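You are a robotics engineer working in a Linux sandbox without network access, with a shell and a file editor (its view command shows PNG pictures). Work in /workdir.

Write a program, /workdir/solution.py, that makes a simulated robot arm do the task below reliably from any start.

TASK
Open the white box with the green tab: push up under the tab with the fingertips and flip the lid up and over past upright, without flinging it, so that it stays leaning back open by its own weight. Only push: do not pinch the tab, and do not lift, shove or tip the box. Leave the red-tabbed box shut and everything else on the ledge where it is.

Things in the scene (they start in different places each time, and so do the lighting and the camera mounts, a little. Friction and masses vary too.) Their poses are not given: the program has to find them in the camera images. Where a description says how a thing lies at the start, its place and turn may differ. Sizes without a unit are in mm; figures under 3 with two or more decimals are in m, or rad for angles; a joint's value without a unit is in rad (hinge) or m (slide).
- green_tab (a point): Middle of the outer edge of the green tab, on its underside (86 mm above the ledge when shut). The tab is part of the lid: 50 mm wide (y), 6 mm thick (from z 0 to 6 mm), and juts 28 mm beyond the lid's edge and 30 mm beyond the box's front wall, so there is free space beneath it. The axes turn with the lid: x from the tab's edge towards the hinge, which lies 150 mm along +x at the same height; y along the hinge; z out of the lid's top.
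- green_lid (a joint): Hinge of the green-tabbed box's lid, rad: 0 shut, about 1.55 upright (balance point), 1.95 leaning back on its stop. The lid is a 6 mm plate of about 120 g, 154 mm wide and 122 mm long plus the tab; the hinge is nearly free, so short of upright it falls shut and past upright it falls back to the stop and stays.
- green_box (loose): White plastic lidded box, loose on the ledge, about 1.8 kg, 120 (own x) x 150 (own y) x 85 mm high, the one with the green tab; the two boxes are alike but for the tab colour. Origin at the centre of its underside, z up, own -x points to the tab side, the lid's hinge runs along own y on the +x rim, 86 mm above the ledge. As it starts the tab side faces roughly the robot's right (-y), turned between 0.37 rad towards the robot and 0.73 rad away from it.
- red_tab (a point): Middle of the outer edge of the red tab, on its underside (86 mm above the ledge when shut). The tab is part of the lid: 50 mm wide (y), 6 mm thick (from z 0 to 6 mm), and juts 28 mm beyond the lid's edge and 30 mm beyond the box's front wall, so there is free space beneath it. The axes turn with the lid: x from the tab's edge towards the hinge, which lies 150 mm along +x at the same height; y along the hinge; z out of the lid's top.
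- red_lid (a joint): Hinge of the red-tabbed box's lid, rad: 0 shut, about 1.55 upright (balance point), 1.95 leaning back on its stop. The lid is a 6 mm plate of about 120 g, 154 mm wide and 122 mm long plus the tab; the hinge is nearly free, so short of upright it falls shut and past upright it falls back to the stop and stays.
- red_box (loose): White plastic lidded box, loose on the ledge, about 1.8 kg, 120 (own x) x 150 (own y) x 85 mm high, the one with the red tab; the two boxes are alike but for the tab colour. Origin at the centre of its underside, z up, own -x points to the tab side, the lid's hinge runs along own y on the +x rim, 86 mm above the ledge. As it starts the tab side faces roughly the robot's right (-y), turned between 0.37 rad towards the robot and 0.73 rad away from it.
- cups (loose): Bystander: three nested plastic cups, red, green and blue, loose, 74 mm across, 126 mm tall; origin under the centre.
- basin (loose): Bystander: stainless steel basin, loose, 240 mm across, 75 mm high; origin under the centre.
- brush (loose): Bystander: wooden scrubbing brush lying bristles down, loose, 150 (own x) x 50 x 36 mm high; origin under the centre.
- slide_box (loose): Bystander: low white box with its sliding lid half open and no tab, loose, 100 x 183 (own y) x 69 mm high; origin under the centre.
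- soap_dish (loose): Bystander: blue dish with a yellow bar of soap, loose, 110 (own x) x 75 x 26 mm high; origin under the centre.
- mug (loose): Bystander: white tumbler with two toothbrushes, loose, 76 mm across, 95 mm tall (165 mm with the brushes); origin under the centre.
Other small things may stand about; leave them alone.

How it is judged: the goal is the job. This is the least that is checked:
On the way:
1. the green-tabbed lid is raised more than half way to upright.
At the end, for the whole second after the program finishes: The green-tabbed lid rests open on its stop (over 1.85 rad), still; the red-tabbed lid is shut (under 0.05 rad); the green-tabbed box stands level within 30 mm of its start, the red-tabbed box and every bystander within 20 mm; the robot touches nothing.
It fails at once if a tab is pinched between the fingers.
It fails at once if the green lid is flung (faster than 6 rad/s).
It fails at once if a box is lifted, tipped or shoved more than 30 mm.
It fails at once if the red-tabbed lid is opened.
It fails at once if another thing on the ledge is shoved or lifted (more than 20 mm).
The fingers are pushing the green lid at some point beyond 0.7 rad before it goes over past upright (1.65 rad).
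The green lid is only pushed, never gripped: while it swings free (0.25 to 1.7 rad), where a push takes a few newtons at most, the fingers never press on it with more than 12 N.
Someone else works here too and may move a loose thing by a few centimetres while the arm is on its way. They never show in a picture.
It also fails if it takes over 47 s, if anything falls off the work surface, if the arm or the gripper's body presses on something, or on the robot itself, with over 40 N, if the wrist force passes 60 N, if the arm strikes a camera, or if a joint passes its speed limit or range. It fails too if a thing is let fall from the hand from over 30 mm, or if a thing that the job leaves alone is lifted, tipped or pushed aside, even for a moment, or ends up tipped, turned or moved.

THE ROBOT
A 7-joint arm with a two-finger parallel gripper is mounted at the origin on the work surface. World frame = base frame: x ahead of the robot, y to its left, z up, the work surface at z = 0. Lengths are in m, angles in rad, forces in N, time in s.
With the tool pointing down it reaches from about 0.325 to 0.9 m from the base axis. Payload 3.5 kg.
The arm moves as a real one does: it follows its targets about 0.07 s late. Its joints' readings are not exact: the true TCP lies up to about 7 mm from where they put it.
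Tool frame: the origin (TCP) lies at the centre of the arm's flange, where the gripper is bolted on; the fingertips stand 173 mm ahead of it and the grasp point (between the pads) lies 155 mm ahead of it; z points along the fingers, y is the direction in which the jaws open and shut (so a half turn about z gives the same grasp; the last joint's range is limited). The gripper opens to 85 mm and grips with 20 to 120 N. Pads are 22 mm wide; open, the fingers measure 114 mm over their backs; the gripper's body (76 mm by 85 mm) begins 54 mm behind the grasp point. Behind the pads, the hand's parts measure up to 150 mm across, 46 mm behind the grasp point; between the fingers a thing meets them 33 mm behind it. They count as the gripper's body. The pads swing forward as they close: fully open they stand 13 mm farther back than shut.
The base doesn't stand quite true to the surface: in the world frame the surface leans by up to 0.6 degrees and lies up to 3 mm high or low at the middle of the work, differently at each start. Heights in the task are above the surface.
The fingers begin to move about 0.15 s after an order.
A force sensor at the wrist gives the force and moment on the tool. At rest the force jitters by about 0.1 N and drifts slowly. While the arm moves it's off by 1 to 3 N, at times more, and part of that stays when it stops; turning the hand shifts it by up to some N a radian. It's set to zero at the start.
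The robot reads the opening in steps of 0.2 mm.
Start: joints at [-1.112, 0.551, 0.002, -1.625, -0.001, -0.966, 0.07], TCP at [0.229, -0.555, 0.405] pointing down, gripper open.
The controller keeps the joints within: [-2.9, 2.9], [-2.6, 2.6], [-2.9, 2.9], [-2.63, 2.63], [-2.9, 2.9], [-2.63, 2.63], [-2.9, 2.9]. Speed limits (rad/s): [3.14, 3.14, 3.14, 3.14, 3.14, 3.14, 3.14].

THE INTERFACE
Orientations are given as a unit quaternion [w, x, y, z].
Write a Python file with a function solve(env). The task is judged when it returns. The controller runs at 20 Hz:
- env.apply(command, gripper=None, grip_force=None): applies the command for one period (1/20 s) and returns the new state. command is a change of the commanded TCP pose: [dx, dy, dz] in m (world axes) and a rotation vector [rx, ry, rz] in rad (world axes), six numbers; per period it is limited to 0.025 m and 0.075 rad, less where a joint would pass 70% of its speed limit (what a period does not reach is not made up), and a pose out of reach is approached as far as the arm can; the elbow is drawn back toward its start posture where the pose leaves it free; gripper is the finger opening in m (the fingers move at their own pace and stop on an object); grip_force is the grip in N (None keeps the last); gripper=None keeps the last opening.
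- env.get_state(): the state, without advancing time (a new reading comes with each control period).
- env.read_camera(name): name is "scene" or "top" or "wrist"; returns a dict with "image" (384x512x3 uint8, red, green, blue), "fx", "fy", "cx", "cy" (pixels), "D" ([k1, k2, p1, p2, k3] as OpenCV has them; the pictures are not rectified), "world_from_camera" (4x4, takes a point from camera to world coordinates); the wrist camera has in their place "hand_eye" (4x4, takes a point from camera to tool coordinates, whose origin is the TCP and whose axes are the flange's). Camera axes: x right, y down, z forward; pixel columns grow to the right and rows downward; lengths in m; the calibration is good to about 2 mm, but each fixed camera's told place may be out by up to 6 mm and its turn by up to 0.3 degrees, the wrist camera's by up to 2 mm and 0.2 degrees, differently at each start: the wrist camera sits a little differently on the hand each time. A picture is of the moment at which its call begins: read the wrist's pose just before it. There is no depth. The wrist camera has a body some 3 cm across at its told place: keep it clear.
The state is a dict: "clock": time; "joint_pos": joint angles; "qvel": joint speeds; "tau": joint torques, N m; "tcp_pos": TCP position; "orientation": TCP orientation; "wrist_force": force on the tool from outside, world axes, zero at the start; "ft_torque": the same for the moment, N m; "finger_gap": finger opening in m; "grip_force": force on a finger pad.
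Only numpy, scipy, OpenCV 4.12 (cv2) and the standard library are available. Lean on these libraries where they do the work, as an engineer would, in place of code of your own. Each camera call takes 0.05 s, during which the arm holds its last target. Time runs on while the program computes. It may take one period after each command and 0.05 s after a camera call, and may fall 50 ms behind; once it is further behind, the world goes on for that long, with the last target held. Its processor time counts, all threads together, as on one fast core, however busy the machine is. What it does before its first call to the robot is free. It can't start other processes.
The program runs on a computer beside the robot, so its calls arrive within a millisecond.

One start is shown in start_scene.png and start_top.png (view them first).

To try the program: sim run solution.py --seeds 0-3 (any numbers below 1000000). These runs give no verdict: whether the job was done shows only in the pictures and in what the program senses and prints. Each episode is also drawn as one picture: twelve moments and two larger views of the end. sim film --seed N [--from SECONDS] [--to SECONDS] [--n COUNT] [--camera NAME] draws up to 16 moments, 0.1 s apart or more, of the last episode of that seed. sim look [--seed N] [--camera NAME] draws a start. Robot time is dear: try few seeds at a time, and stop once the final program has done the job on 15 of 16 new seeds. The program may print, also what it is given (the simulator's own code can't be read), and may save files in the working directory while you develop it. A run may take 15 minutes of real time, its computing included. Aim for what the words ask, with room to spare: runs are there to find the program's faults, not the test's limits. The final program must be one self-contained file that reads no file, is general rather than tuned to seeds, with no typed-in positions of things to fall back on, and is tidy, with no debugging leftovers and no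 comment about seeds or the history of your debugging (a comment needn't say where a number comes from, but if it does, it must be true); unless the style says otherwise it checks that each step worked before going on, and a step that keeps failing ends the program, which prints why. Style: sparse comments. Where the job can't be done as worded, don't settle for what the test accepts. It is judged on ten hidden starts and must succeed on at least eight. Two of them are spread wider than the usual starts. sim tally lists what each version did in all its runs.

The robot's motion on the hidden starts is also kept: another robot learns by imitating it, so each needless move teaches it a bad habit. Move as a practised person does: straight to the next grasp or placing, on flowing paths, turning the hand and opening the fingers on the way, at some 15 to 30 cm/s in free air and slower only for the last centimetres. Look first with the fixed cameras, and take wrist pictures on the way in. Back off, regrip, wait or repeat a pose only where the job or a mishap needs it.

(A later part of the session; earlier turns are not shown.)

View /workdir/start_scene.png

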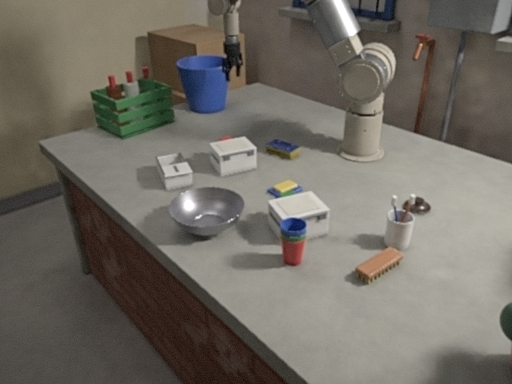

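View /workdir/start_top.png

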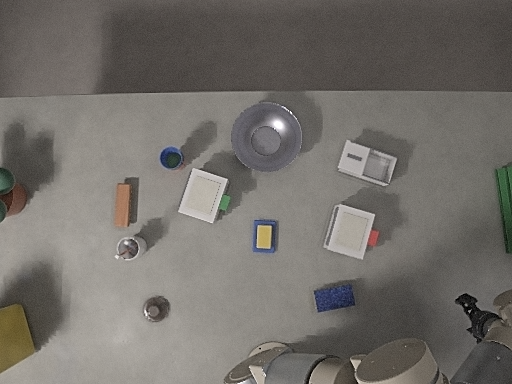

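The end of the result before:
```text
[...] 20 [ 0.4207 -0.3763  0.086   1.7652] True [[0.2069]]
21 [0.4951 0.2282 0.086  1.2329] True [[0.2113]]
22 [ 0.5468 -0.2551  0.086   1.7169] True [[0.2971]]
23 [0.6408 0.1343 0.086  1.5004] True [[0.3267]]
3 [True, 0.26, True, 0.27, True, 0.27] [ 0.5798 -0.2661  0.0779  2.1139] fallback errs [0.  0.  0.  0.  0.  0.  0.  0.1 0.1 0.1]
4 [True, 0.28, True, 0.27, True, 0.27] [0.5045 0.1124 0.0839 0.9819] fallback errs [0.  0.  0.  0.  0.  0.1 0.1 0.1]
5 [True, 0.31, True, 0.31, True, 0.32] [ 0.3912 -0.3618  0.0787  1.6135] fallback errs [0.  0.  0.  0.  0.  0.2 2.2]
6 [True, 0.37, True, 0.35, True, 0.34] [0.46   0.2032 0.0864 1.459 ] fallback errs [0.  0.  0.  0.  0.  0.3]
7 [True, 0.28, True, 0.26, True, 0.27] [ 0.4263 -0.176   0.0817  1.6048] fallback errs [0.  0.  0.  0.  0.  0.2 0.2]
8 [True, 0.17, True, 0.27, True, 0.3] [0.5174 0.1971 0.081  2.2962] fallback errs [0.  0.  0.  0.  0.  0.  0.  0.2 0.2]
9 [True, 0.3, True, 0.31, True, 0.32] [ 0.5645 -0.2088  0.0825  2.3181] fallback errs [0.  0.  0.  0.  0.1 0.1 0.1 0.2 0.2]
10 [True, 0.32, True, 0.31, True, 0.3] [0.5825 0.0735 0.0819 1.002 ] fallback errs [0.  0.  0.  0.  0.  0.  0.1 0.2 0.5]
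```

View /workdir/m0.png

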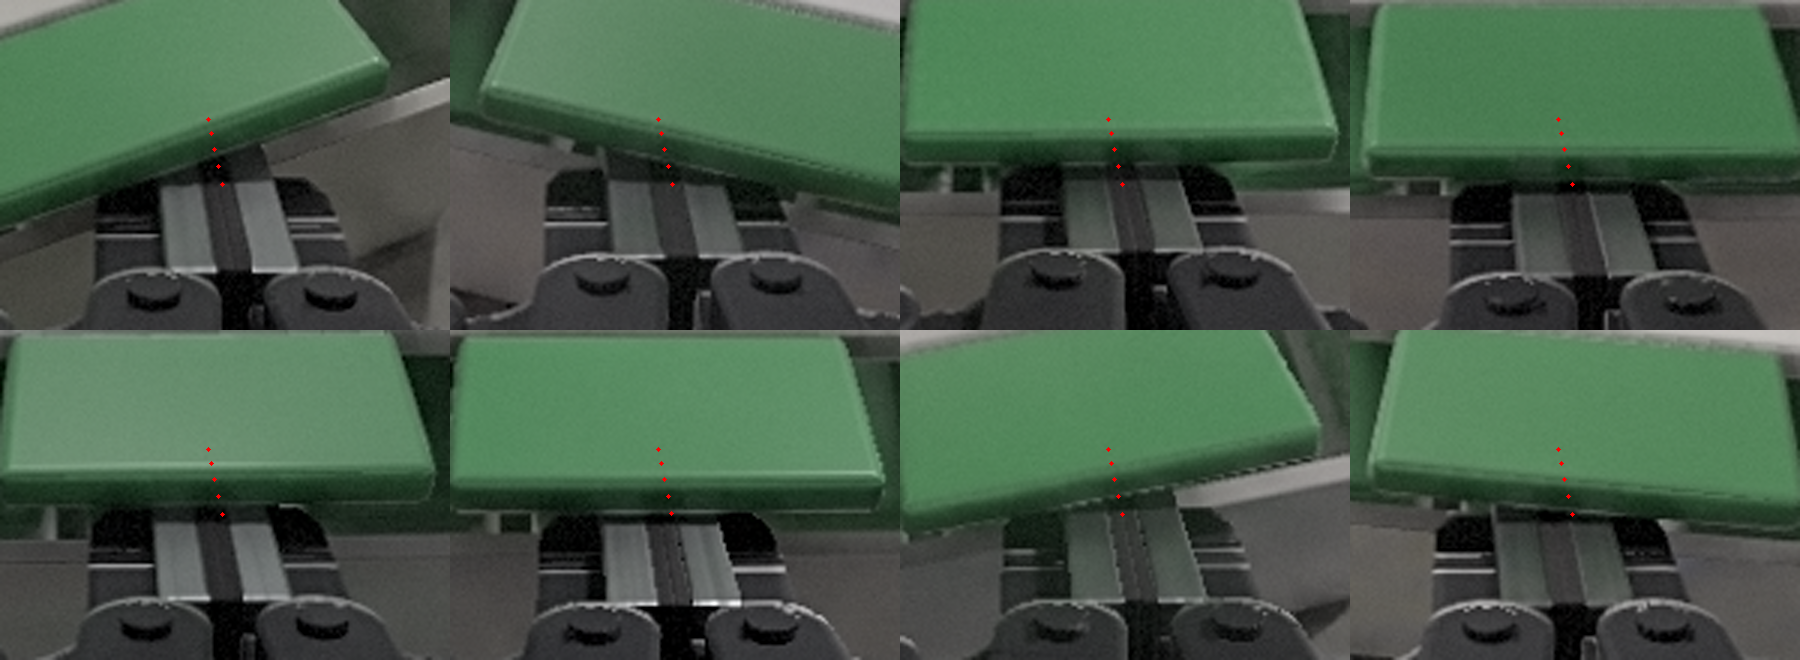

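```bash
cd /workdir; t(){ cat solution.py > dev.py; cat >> dev.py <<E

_solve=solve
def solve(env):
    n=[0];d=np.array([$3])
    class W:
        def get_state(s):return env.get_state()
        def apply(s,c,**k):return env.apply(c,**k)
        def read_camera(s,name):
            st=env.get_state();c=dict(env.read_camera(name));n[0]+=1
            if n[0]<=$2:
                k='hand_eye' if name=='wrist' else 'world_from_camera';c[k]=c[k].copy()
                c[k][:3,3]+=tool_rotation(st).inv().apply(d) if name=='wrist' else d
            return c
    _solve(W())
E
sim run dev.py --seeds $1 | grep -v '^1 run'; }
t 11 1 0.02,0.04,0; t 12 3 -0.025,0.025,0; t 13 4 0,-0.03,0; t 15 4 0,0.025,0; sim tally | tail -6
```

```text
seed 11: ran (9.45 s)
  peaks (forces smoothed over 0.04 s; joint_speed as a share of its limit): {'wrist_N': 2.55, 'joint_speed': 0.53}
  printed:
    Done: the lid rests open, at about 1.91 rad.
seed 11 drawn, picture: /workdir/pics/film_38_11.png
seed 12: ran (9.05 s)
  peaks (forces smoothed over 0.04 s; joint_speed as a share of its limit): {'wrist_N': 2.51, 'joint_speed': 0.46}
  printed:
    Done: the lid rests open, at about 1.93 rad.
seed 12 drawn, picture: /workdir/pics/film_39_12.png
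seed 13: ran (15.95 s)
  peaks (forces smoothed over 0.04 s; joint_speed as a share of its limit): {'wrist_N': 2.45, 'joint_speed': 0.46}
  printed:
    Attempt 1 failed: the lid was not seen leaning back.
    Done: the lid rests open, at about 1.93 rad.
seed 13 drawn, picture: /workdir/pics/film_40_13.png
seed 15: ran (11.7 s)
  peaks (forces smoothed over 0.04 s; joint_speed as a share of its limit): {'wrist_N': 39.65, 'joint_speed': 0.51}
  printed:
    Attempt 1 failed: the hand bumped into something on the way to the tab.
    Done: the lid rests open, at about 1.92 rad.
seed 15 drawn, picture: /workdir/pics/film_41_15.png
version 5, dev.py: 8 runs, on seeds 3-10; peak wrist force 3 N, highest fall 0 mm, largest shift of a thing to be left alone 0 mm
version 6, dev.py: 1 runs, on seeds 11; peak wrist force 2 N, highest fall 0 mm, largest shift of a thing to be left alone 0 mm
version 7, dev.py: 1 runs, on seeds 12; peak wrist force 2 N, highest fall 0 mm, largest shift of a thing to be left alone 0 mm
version 8, dev.py: 1 runs, on seeds 13; peak wrist force 2 N, highest fall 0 mm, largest shift of a thing to be left alone 0 mm
version 9, dev.py: 1 runs, on seeds 15; peak wrist force 40 N, highest fall 0 mm, largest shift of a thing to be left alone 7 mm
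The program as it stands hasn't run.
```

View /workdir/pics/film_40_13.png

```bash
cd /workdir; cat solution.py
```

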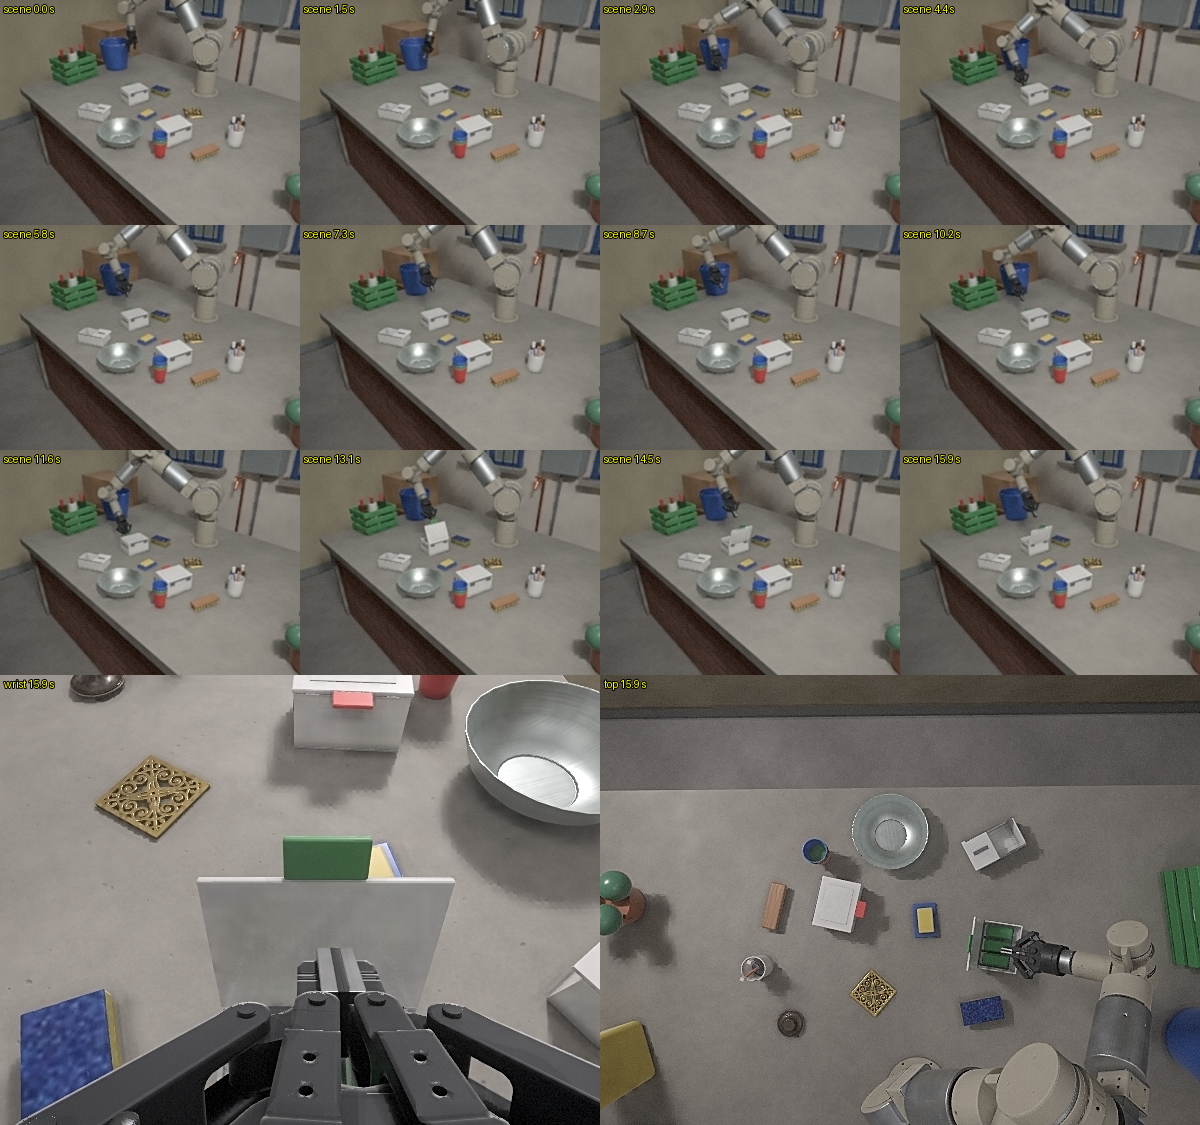

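```text
"""Flip open the lid of the green-tabbed box by pushing up under its tab with shut fingers.

A box pose is [x, y, z, yaw] of the shut tab's frame: origin under the middle of the tab's
outer edge, x towards the hinge. A hand pose is [x, y, z, heading, pitch]: the upper edge of
the fingertips, the way the hand faces, and how far below level the fingers point.
"""
import cv2
import numpy as np
from scipy.interpolate import BPoly
from scipy.ndimage import gaussian_filter1d
from scipy.optimize import least_squares
from scipy.spatial.transform import Rotation

PERIOD = 0.05
ATTEMPTS = 3

TAB_HEIGHT = 0.086
TAB_LENGTH = 0.028
TAB_HALF = 0.025
LID_HALF = 0.077
PLATE = 0.006
HINGE = 0.150
TINT_LEVEL = {"green": 0.12, "red": 0.27}

FINGERTIP = np.array([0.011, 0.0, 0.173])
FINGERTIP_HALF = 0.010
TIP_TO_WRIST = 0.338
WRIST_RADII = (0.42, 0.81)
HAND_BEARINGS = (0.95, 2.75)
MAX_SKEW = 0.65
PITCHES = np.radians([45, 48, 51, 54, 57])

HOOK_DEPTH = 0.0125
HOOK_RELIEF = 0.002
ENTRY_GAP = 0.010
LIFT_CHECK = 0.45
RELEASE_ANGLE = 1.72
UPRIGHT = 1.55
OPEN_ANGLE = 1.85
LOOK_DISTANCES = (0.14, 0.075, 0.035)

FREE_SPEED = 0.27
TURN_SPEED = 1.2
ACCELERATION = 0.6
BUMP_FORCE = 8.0

# Where each stretch of the path ends, in samples.
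REACHED, HOOKED, RELEASED, CLEAR = 200, 240, 320, 350

UP = np.array([0.0, 0.0, 1.0])
LID_OUTLINE = np.array([
    (TAB_LENGTH, -TAB_HALF, PLATE), (TAB_LENGTH, -LID_HALF, PLATE), (HINGE, -LID_HALF, PLATE),
    (HINGE, LID_HALF, PLATE), (TAB_LENGTH, LID_HALF, PLATE), (TAB_LENGTH, TAB_HALF, PLATE)])
TAB_OUTLINE = np.array([
    (0, -TAB_HALF, PLATE), (TAB_LENGTH, -TAB_HALF, PLATE), (TAB_LENGTH, TAB_HALF, PLATE),
    (0, TAB_HALF, PLATE), (0, -TAB_HALF, PLATE)])


class Mishap(Exception):
    pass


def level(angle):
    return np.array([np.cos(angle), np.sin(angle), 0.0])


def wrap(angle):
    return (angle + np.pi) % (2 * np.pi) - np.pi


def to_world(box, points):
    return box[:3] + points @ np.array([level(box[3]), level(box[3] + np.pi / 2), UP])


def tool_rotation(state):
    return Rotation.from_quat(np.roll(state["orientation"], -1))


def hand_rotation(pose):
    return Rotation.from_euler("ZY", pose[..., 3:] + [0, np.pi / 2]) * Rotation.from_euler("z", np.pi)


def finger_axis(heading, pitch):
    return np.cos(pitch) * level(heading) - np.sin(pitch) * UP


class View:
    """One picture and the geometry of the camera that took it."""

    def __init__(self, env, name):
        state = env.get_state()
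        shot = env.read_camera(name)
        if name == "wrist":
            tool = np.c_[tool_rotation(state).as_matrix(), state["tcp_pos"]]
            pose = tool @ shot["hand_eye"]
        else:
            pose = np.asarray(shot["world_from_camera"])
        self.axes, self.origin = pose[:3, :3], pose[:3, 3]
        self.matrix = np.array([[shot["fx"], 0, shot["cx"]], [0, shot["fy"], shot["cy"]], [0, 0, 1]])
        self.distortion = np.asarray(shot["D"], float)

        image = cv2.GaussianBlur(shot["image"].astype(np.float32), (3, 3), 0.7)
        sparse = image[::8, ::8] + 1
        cast = np.median(sparse / sparse.mean(2, keepdims=True), axis=(0, 1))
        r, g, b = (plane / share for plane, share in zip(cv2.split(image), cast))
        self.grey = (r + g + b) / 3
        self.green = g - (r + b) / 2
        # The cap on brightness keeps a tab that is pale with glare from passing as white.
        self.tint = {"green": (g - np.maximum(r, b)) / (np.minimum(g, 110) + 15),
                     "red": (r - np.maximum(g, b)) / (np.minimum(r, 160) + 15)}

    def mask(self, colour):
        return (self.tint[colour] > TINT_LEVEL[colour]).astype(np.uint8)

    def project(self, points):
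        local = (points.reshape(-1, 3) - self.origin) @ self.axes
        pixels = cv2.projectPoints(local, np.zeros(3), np.zeros(3), self.matrix, self.distortion)[0][:, 0]
        pixels[np.hypot(local[:, 0], local[:, 1]) > 1.3 * local[:, 2]] = -1000
        return pixels.reshape(points.shape[:-1] + (2,))

    def on_plane(self, pixels, height):
        flat = cv2.undistortPoints(pixels.astype(float), self.matrix, self.distortion)[:, 0]
        rays = np.c_[flat, np.ones(len(flat))] @ self.axes.T
        return self.origin + rays * ((height - self.origin[2]) / rays[:, 2:])


def sample(image, pixels):
    return cv2.remap(image, pixels.astype(np.float32), None, cv2.INTER_LINEAR, borderValue=np.nan)


def edge_points(outline, count):
    """Points along an anticlockwise outline, and the outward direction at each."""
    sides = np.diff(outline, axis=0)
    points = outline[:-1, None] + np.linspace(0.12, 0.88, count)[:, None] * sides[:, None]
    outward = np.cross(sides, UP) / np.linalg.norm(sides, axis=1, keepdims=True)
    return points.reshape(-1, 3), np.repeat(outward, count, axis=0)


def find_box(view, colour):
    """Rough pose of a shut box: a tab-sized patch of colour joined to a bright lid. None if unseen."""
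    rim, outward = edge_points(LID_OUTLINE, 6)
    bands = np.array([rim - 0.007 * outward, rim + 0.007 * outward])
    best, best_score = None, 0.4
    for contour in cv2.findContours(view.mask(colour), cv2.RETR_EXTERNAL, cv2.CHAIN_APPROX_SIMPLE)[0]:
        if cv2.contourArea(contour) < 40:
            continue
        patch = view.on_plane(contour, TAB_HEIGHT + PLATE)[:, :2]
        centre, size, angle = cv2.minAreaRect(patch.astype(np.float32))
        if not (0.018 < min(size) < 0.048 and 0.036 < max(size) < 0.072):
            continue
        across = np.radians(angle + (90 if size[0] > size[1] else 0))
        yaws = (across + np.linspace(-0.3, 0.3, 21) + [[0], [np.pi]]).ravel()
        boxes = [np.r_[centre - TAB_LENGTH / 2 * level(yaw)[:2], TAB_HEIGHT, wrap(yaw)] for yaw in yaws]
        pixels = view.project(np.array([to_world(box, bands) for box in boxes]))
        inside, outside = sample(view.grey, pixels[:, 0]), sample(view.grey, pixels[:, 1])
        scores = np.nan_to_num(np.tanh(5 * (inside - outside) / (inside + 1))).mean(1)
        if scores.max() > best_score:
            best, best_score = boxes[scores.argmax()], scores.max()
    return best


def find_edges(view, image, box, points, outward, reach):
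    """Look across each model edge for the sharpest fall in the image, within reach pixels."""
    pixels = view.project(to_world(box, points))
    along = view.project(to_world(box, points + 0.001 * np.cross(UP, outward))) - pixels
    normals = along[:, ::-1] * [-1, 1] / (np.linalg.norm(along, axis=1, keepdims=True) + 1e-9)
    steps = np.arange(-reach, reach + 0.1, 0.25)
    profiles = sample(image, pixels[:, None] + steps[:, None] * normals[:, None])
    falls = -4 * gaussian_filter1d(profiles, 4, axis=1, order=1, mode="nearest")
    seen = np.nan_to_num(falls.max(1)) > 2
    edges = pixels + steps[falls.argmax(1), None] * normals
    return np.c_[points, edges, normals][seen]


def measure_box(view, expected):
    """Pose of the shut green box from the edges of its lid and tab, seen close up. None if unseen."""
    box = find_box(view, "green")
    if box is None:
        box = expected
    lid, lid_outward = edge_points(LID_OUTLINE[1:-1], 14)
    tab, tab_outward = edge_points(TAB_OUTLINE, 8)
    # Where a side of the tab faces the camera, the green ends at that side's lower edge.
    placed = to_world(box, tab)
    facing = np.sum((to_world(box, tab_outward) - box[:3]) * (view.origin - placed), axis=1) > 0
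    tab[facing & (tab_outward[:, 0] < 0.5), 2] = 0

    def misfit(pose, found):
        return np.sum((view.project(to_world(pose, found[:, :3])) - found[:, 3:5]) * found[:, 5:], axis=1)

    for reach in (16, 7, 4):
        found = np.r_[find_edges(view, view.grey, box, lid, lid_outward, reach),
                      find_edges(view, view.green, box, tab, tab_outward, reach)]
        if len(found) < 40:
            return None
        fit = least_squares(misfit, box, args=(found,), loss="soft_l1", x_scale=[1, 1, 1, 10], max_nfev=10)
        box = fit.x
    return box if np.sum(np.abs(fit.fun) < 2) >= 40 and abs(box[2] - TAB_HEIGHT) < 0.02 else None


def lid_angle(view, box, low, high):
    """The hinge angle, from low to high, that puts the tab on green and the lid off it. None if none does."""
    radii, across = np.array(np.meshgrid(HINGE - TAB_LENGTH * np.linspace(0.05, 1.95, 20),
                                         TAB_HALF * np.linspace(-0.8, 0.8, 5))).reshape(2, -1)
    angles = np.arange(low, high, 0.01)
    cos, sin = np.cos(angles)[:, None], np.sin(angles)[:, None]
    points = np.broadcast_arrays(HINGE - radii * cos + PLATE / 2 * sin, across, radii * sin + PLATE / 2 * cos)
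    pixels = view.project(to_world(box, np.stack(points, axis=-1)))
    green = np.nan_to_num(sample(view.mask("green").astype(np.float32), pixels))
    on_tab = radii > HINGE - TAB_LENGTH
    scores = green[:, on_tab].mean(1) - green[:, ~on_tab].mean(1)
    return np.median(angles[scores > scores.max() - 0.1]) if scores.max() > 0.5 else None


def choose_stance(box, red_box):
    """The hand's skew from square to the box, and its pitch: the least of each that suits the arm."""
    skews, pitches = np.array(np.meshgrid(np.linspace(-MAX_SKEW, MAX_SKEW, 27), PITCHES)).reshape(2, -1)
    headings = box[3] + skews
    ahead = np.c_[np.cos(headings), np.sin(headings)]
    radii = np.linalg.norm(box[:2] - TIP_TO_WRIST * np.cos(pitches)[:, None] * ahead, axis=1)
    bearings = np.pi / 2 + wrap(headings - np.arctan2(box[1], box[0]) - np.pi / 2)
    cost = (skews ** 2 + 2 * pitches + 40 * np.abs(radii - np.clip(radii, *WRIST_RADII))
            + 4 * np.abs(bearings - np.clip(bearings, *HAND_BEARINGS)))
    if red_box is not None:
        # A steeper hand carries the gripper's body over a red box that stands close in front.
        outline = cv2.convexHull(to_world(red_box, np.r_[LID_OUTLINE, TAB_OUTLINE])[:, :2].astype(np.float32))
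        room = [-cv2.pointPolygonTest(outline, tuple(body), True) for body in box[:2] - 0.07 * ahead]
        cost += 20 * np.maximum(np.interp(room, [0.04, 0.09], PITCHES[[-1, 0]]) - pitches, 0)
    return skews[cost.argmin()], pitches[cost.argmin()]


def bezier(points, count):
    return BPoly(np.array(points)[:, None], [0, 1])(np.linspace(0, 1, count + 1))


def plan_path(start, box, skew, pitch):
    """Hand poses that reach the tab, scoop under it, follow it round the hinge and draw back."""
    heading = box[3] + skew
    fingers = finger_axis(heading, pitch)
    slope = np.tan(pitch) / np.cos(skew)

    def place(x, z):
        # A skewed hand leads with one corner of the fingertips.
        x = x - FINGERTIP_HALF * abs(np.sin(skew))
        return to_world(box, np.stack(np.broadcast_arrays(x, HOOK_DEPTH * np.tan(skew), z), axis=-1))

    gate = place(-ENTRY_GAP, 0.0)
    lead_in = gate - min(0.2, 0.5 * np.linalg.norm(gate - start[:3])) * fingers
    lead_out = np.r_[0.6 * start[:2] + 0.4 * lead_in[:2], max(start[2], lead_in[2])]
    reach = bezier([start[:3], lead_out, lead_in, gate], REACHED)

    depth = HOOK_DEPTH + ENTRY_GAP
    scoop = bezier([gate, place(0.8 * depth - ENTRY_GAP, -0.8 * depth * slope),
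                    place(HOOK_DEPTH, -1.25 * depth * slope), place(HOOK_DEPTH, -HOOK_DEPTH * slope)],
                   HOOKED - REACHED)

    # The tab's edge rides on the fingertips until the lid is as steep as they are; then their ends push.
    angles = np.linspace(0, RELEASE_ANGLE, RELEASED - HOOKED + 1)
    lean = np.maximum(angles, np.arctan(slope))
    # Easing outwards at first keeps the sloping fingertips from wedging against that edge.
    hook = (HOOK_DEPTH - np.interp(angles, [0, 0.4], [0, HOOK_RELIEF])) * np.hypot(1, slope)
    lift = place(HINGE * (1 - np.cos(angles)) + hook * np.cos(lean), HINGE * np.sin(angles) - hook * np.sin(lean))
    leave = bezier([lift[-1], lift[-1] - 0.06 * fingers], CLEAR - RELEASED)

    tips = np.r_[reach, scoop[1:], lift[1:], leave[1:]]
    travelled = np.r_[0, np.cumsum(np.linalg.norm(np.diff(tips, axis=0), axis=1))]
    share = np.minimum(travelled / max(travelled[REACHED] - 0.05, 0.5 * travelled[REACHED]), 1)
    turned = (1.25 * share - 0.25 * share ** 5)[:, None]
    return np.c_[tips, start[3:] + turned * ([heading, pitch] - start[3:])]


def path_speeds(path):
    distances = np.linalg.norm(path[:REACHED, :3] - path[REACHED, :3], axis=1)
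    swing = (RELEASED - HOOKED) / RELEASE_ANGLE
    marks = [(REACHED, 0.07), (REACHED + 20, 0.04), (HOOKED, 0.045), (HOOKED + 0.25 * swing, 0.14),
             (HOOKED + 1.2 * swing, 0.15), (RELEASED - 1, 0.06), (RELEASED, 0.0), (RELEASED + 1, FREE_SPEED)]
    return np.r_[np.interp(distances, [0, 0.06, 0.14, 0.22], [0.07, 0.15, 0.18, FREE_SPEED]),
                 np.interp(np.arange(REACHED, CLEAR + 1), *zip(*marks))]


def schedule(path, speeds):
    """The place along the path, in samples, for each control period, from rest to rest."""
    rotations = hand_rotation(path)
    flange = path[:, :3] - rotations.apply(FINGERTIP)
    turns = (rotations[1:] * rotations[:-1].inv()).magnitude()
    steps = np.max([np.linalg.norm(np.diff(path[:, :3], axis=0), axis=1),
                    np.linalg.norm(np.diff(flange, axis=0), axis=1), turns * FREE_SPEED / TURN_SPEED], axis=0)
    along = np.r_[0, np.cumsum(steps)]
    limits = np.r_[0, np.broadcast_to(speeds, len(path))[1:-1], 0]
    speeds = np.sqrt(np.min(limits ** 2 + 2 * ACCELERATION * np.abs(along - along[:, None]), axis=1))
    times = np.r_[0, np.cumsum(2 * steps / (speeds[1:] + speeds[:-1]))]
    ticks = np.arange(-PERIOD, times[-1] + 2 * PERIOD, PERIOD)
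    progress = gaussian_filter1d(np.interp(ticks, times, along), 1, mode="nearest")
    return np.interp(progress, along, np.arange(len(path)))


def pose_at(path, place):
    index = min(int(place), len(path) - 2)
    return path[index] + (place - index) * (path[index + 1] - path[index])


class Arm:
    """Takes the hand through poses, making up for tracking error and feeling for bumps."""

    def __init__(self, env):
        self.env = env
        state = env.get_state()
        self.position, self.rotation = np.array(state["tcp_pos"]), tool_rotation(state)
        facing = self.rotation.apply([1, 0, 0])
        tip = self.position + self.rotation.apply(FINGERTIP)
        self.pose = np.r_[tip, np.arctan2(facing[1], facing[0]), np.pi / 2]
        self.lag = np.zeros(6)
        self.clock = state["clock"]
        self.force_bias = np.array(state["wrist_force"])
        self.force = np.zeros(3)

    def step(self, pose):
        rotation = hand_rotation(pose)
        position = pose[:3] - rotation.apply(FINGERTIP)
        command = np.r_[position - self.position, (rotation * self.rotation.inv()).as_rotvec()]
        state = self.env.apply(command, gripper=0.0, grip_force=20)

        decay = 0.07 / (0.07 + PERIOD)
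        idle = max((state["clock"] - self.clock) / PERIOD - 1, 0)
        self.lag = decay * (self.lag * decay ** idle + command)
        error = self.lag + np.r_[state["tcp_pos"] - position, (tool_rotation(state) * rotation.inv()).as_rotvec()]
        self.position = position + 0.12 * error[:3]
        self.rotation = Rotation.from_rotvec(0.12 * error[3:]) * rotation
        self.pose, self.clock = pose, state["clock"]

        self.force += 0.5 * (state["wrist_force"] - self.force_bias - self.force)
        self.force_bias += 0.03 * self.force

    def feels(self, force):
        return np.linalg.norm(self.force) > force

    def follow(self, path, speed, force_limit=np.inf):
        for place in schedule(path, speed):
            self.step(pose_at(path, place))
            if self.feels(force_limit):
                break


class Opener:
    """Opens one box, keeping its pose up to date from the wrist camera."""

    def __init__(self, env, box, red_box):
        self.env, self.arm = env, Arm(env)
        self.box, self.red_box = box, red_box
        # The last joint only has room to bring the camera uppermost by turning anticlockwise.
        self.box[3] = self.arm.pose[3] + (box[3] - self.arm.pose[3]) % (2 * np.pi)

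    def update_box(self, seen):
        if seen is not None:
            self.box = np.r_[seen[:3], self.box[3] + wrap(seen[3] - self.box[3])]
        return seen is not None

    def reach_tab(self):
        """Bring the fingertips up to the tab; returns the path and the rest of its schedule."""
        start, stance = self.arm.pose, choose_stance(self.box, self.red_box)
        path = plan_path(start, self.box, *stance)
        places = schedule(path, path_speeds(path))
        ticks = np.arange(len(places))
        arrival = np.searchsorted(places, REACHED) - 1
        aim = eased = self.box
        looks, located, tick = LOOK_DISTANCES, False, 0.0
        while tick < arrival:
            distance = np.linalg.norm(self.arm.pose[:3] - path[REACHED, :3])
            if looks and distance < looks[0]:
                looks = [mark for mark in looks if mark <= distance]
                located = self.update_box(measure_box(View(self.env, "wrist"), self.box))
                if not located and not looks:
                    raise Mishap("the wrist camera did not find the tab")
            eased = eased + 0.35 * (self.box - eased)
            aim = aim + 0.35 * (eased - aim)
            # Slow down only while there is more to correct than the remaining way allows.
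            pending = np.linalg.norm((self.box - aim) * [1, 1, 1, 0.1])
            tick = min(tick + min(1.0, (0.003 + 0.25 * distance) / (pending + 1e-9)), arrival)
            path = plan_path(start, aim, *stance)
            self.arm.step(pose_at(path, np.interp(tick, ticks, places)))
            if self.arm.feels(BUMP_FORCE):
                raise Mishap("the hand bumped into something on the way to the tab")
        state = self.env.get_state()
        tip = state["tcp_pos"] + self.arm.lag[:3] + tool_rotation(state).apply(FINGERTIP)
        if np.linalg.norm(tip - self.arm.pose[:3]) > 0.007 or state["finger_gap"] > 0.003:
            raise Mishap("the hand did not arrive at the tab with its fingers shut")
        return path, places[arrival + 1:]

    def flip_lid(self, path, places):
        """Scoop under the tab and push the lid over; returns the angle at which it is left."""
        check_at = HOOKED + (RELEASED - HOOKED) * LIFT_CHECK / RELEASE_ANGLE
        try:
            for place in places:
                self.arm.step(pose_at(path, place))
                if self.arm.feels(BUMP_FORCE) and place < RELEASED:
                    raise Mishap("the fingers met resistance at the lid")
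                if place >= check_at:
                    check_at = np.inf
                    if lid_angle(View(self.env, "wrist"), self.box, LIFT_CHECK - 0.2, LIFT_CHECK + 0.2) is None:
                        raise Mishap("the lid did not rise with the fingers")
        except Mishap:
            # Going back the same way sets the lid down gently if it is on the fingers.
            self.arm.follow(path[REACHED - 5:int(place) + 1][::-1], 0.1, 3 * BUMP_FORCE)
            raise
        angle = lid_angle(View(self.env, "wrist"), self.box, UPRIGHT, UPRIGHT + 0.7)
        if angle is None:
            raise Mishap("the lid was not seen leaning back")
        return angle

    def back_off(self):
        """Stand back above the front of the box and find it again."""
        pose = self.arm.pose
        goal = np.r_[self.box[:3] - 0.10 * level(pose[3]) + 0.11 * UP, pose[3:]]
        away = pose - np.r_[0.05 * finger_axis(*pose[3:]), 0, 0]
        self.arm.follow(bezier([pose, away, goal], 40), 0.2)
        return (self.update_box(measure_box(View(self.env, "wrist"), self.box))
                or self.update_box(find_box(View(self.env, "top"), "green")))


def solve(env):
    for _ in range(ATTEMPTS):
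        view = View(env, "top")
        box = find_box(view, "green")
        if box is not None:
            break
    else:
        print("Stopped: the top camera shows no box with a green tab.")
        return

    opener = Opener(env, box, find_box(view, "red"))
    for attempt in range(1, ATTEMPTS + 1):
        try:
            angle = opener.flip_lid(*opener.reach_tab())
            verdict = "Done: the lid rests open" if angle > OPEN_ANGLE else "Stopped: the lid looks short of its stop"
            print(f"{verdict}, at about {angle:.2f} rad.")
            return
        except Mishap as mishap:
            print(f"Attempt {attempt} failed: {mishap}.")
        if not opener.back_off():
            print("Stopped: no shut box with a green tab is in sight.")
            return
    print(f"Stopped: the lid did not open in {ATTEMPTS} attempts.")
```

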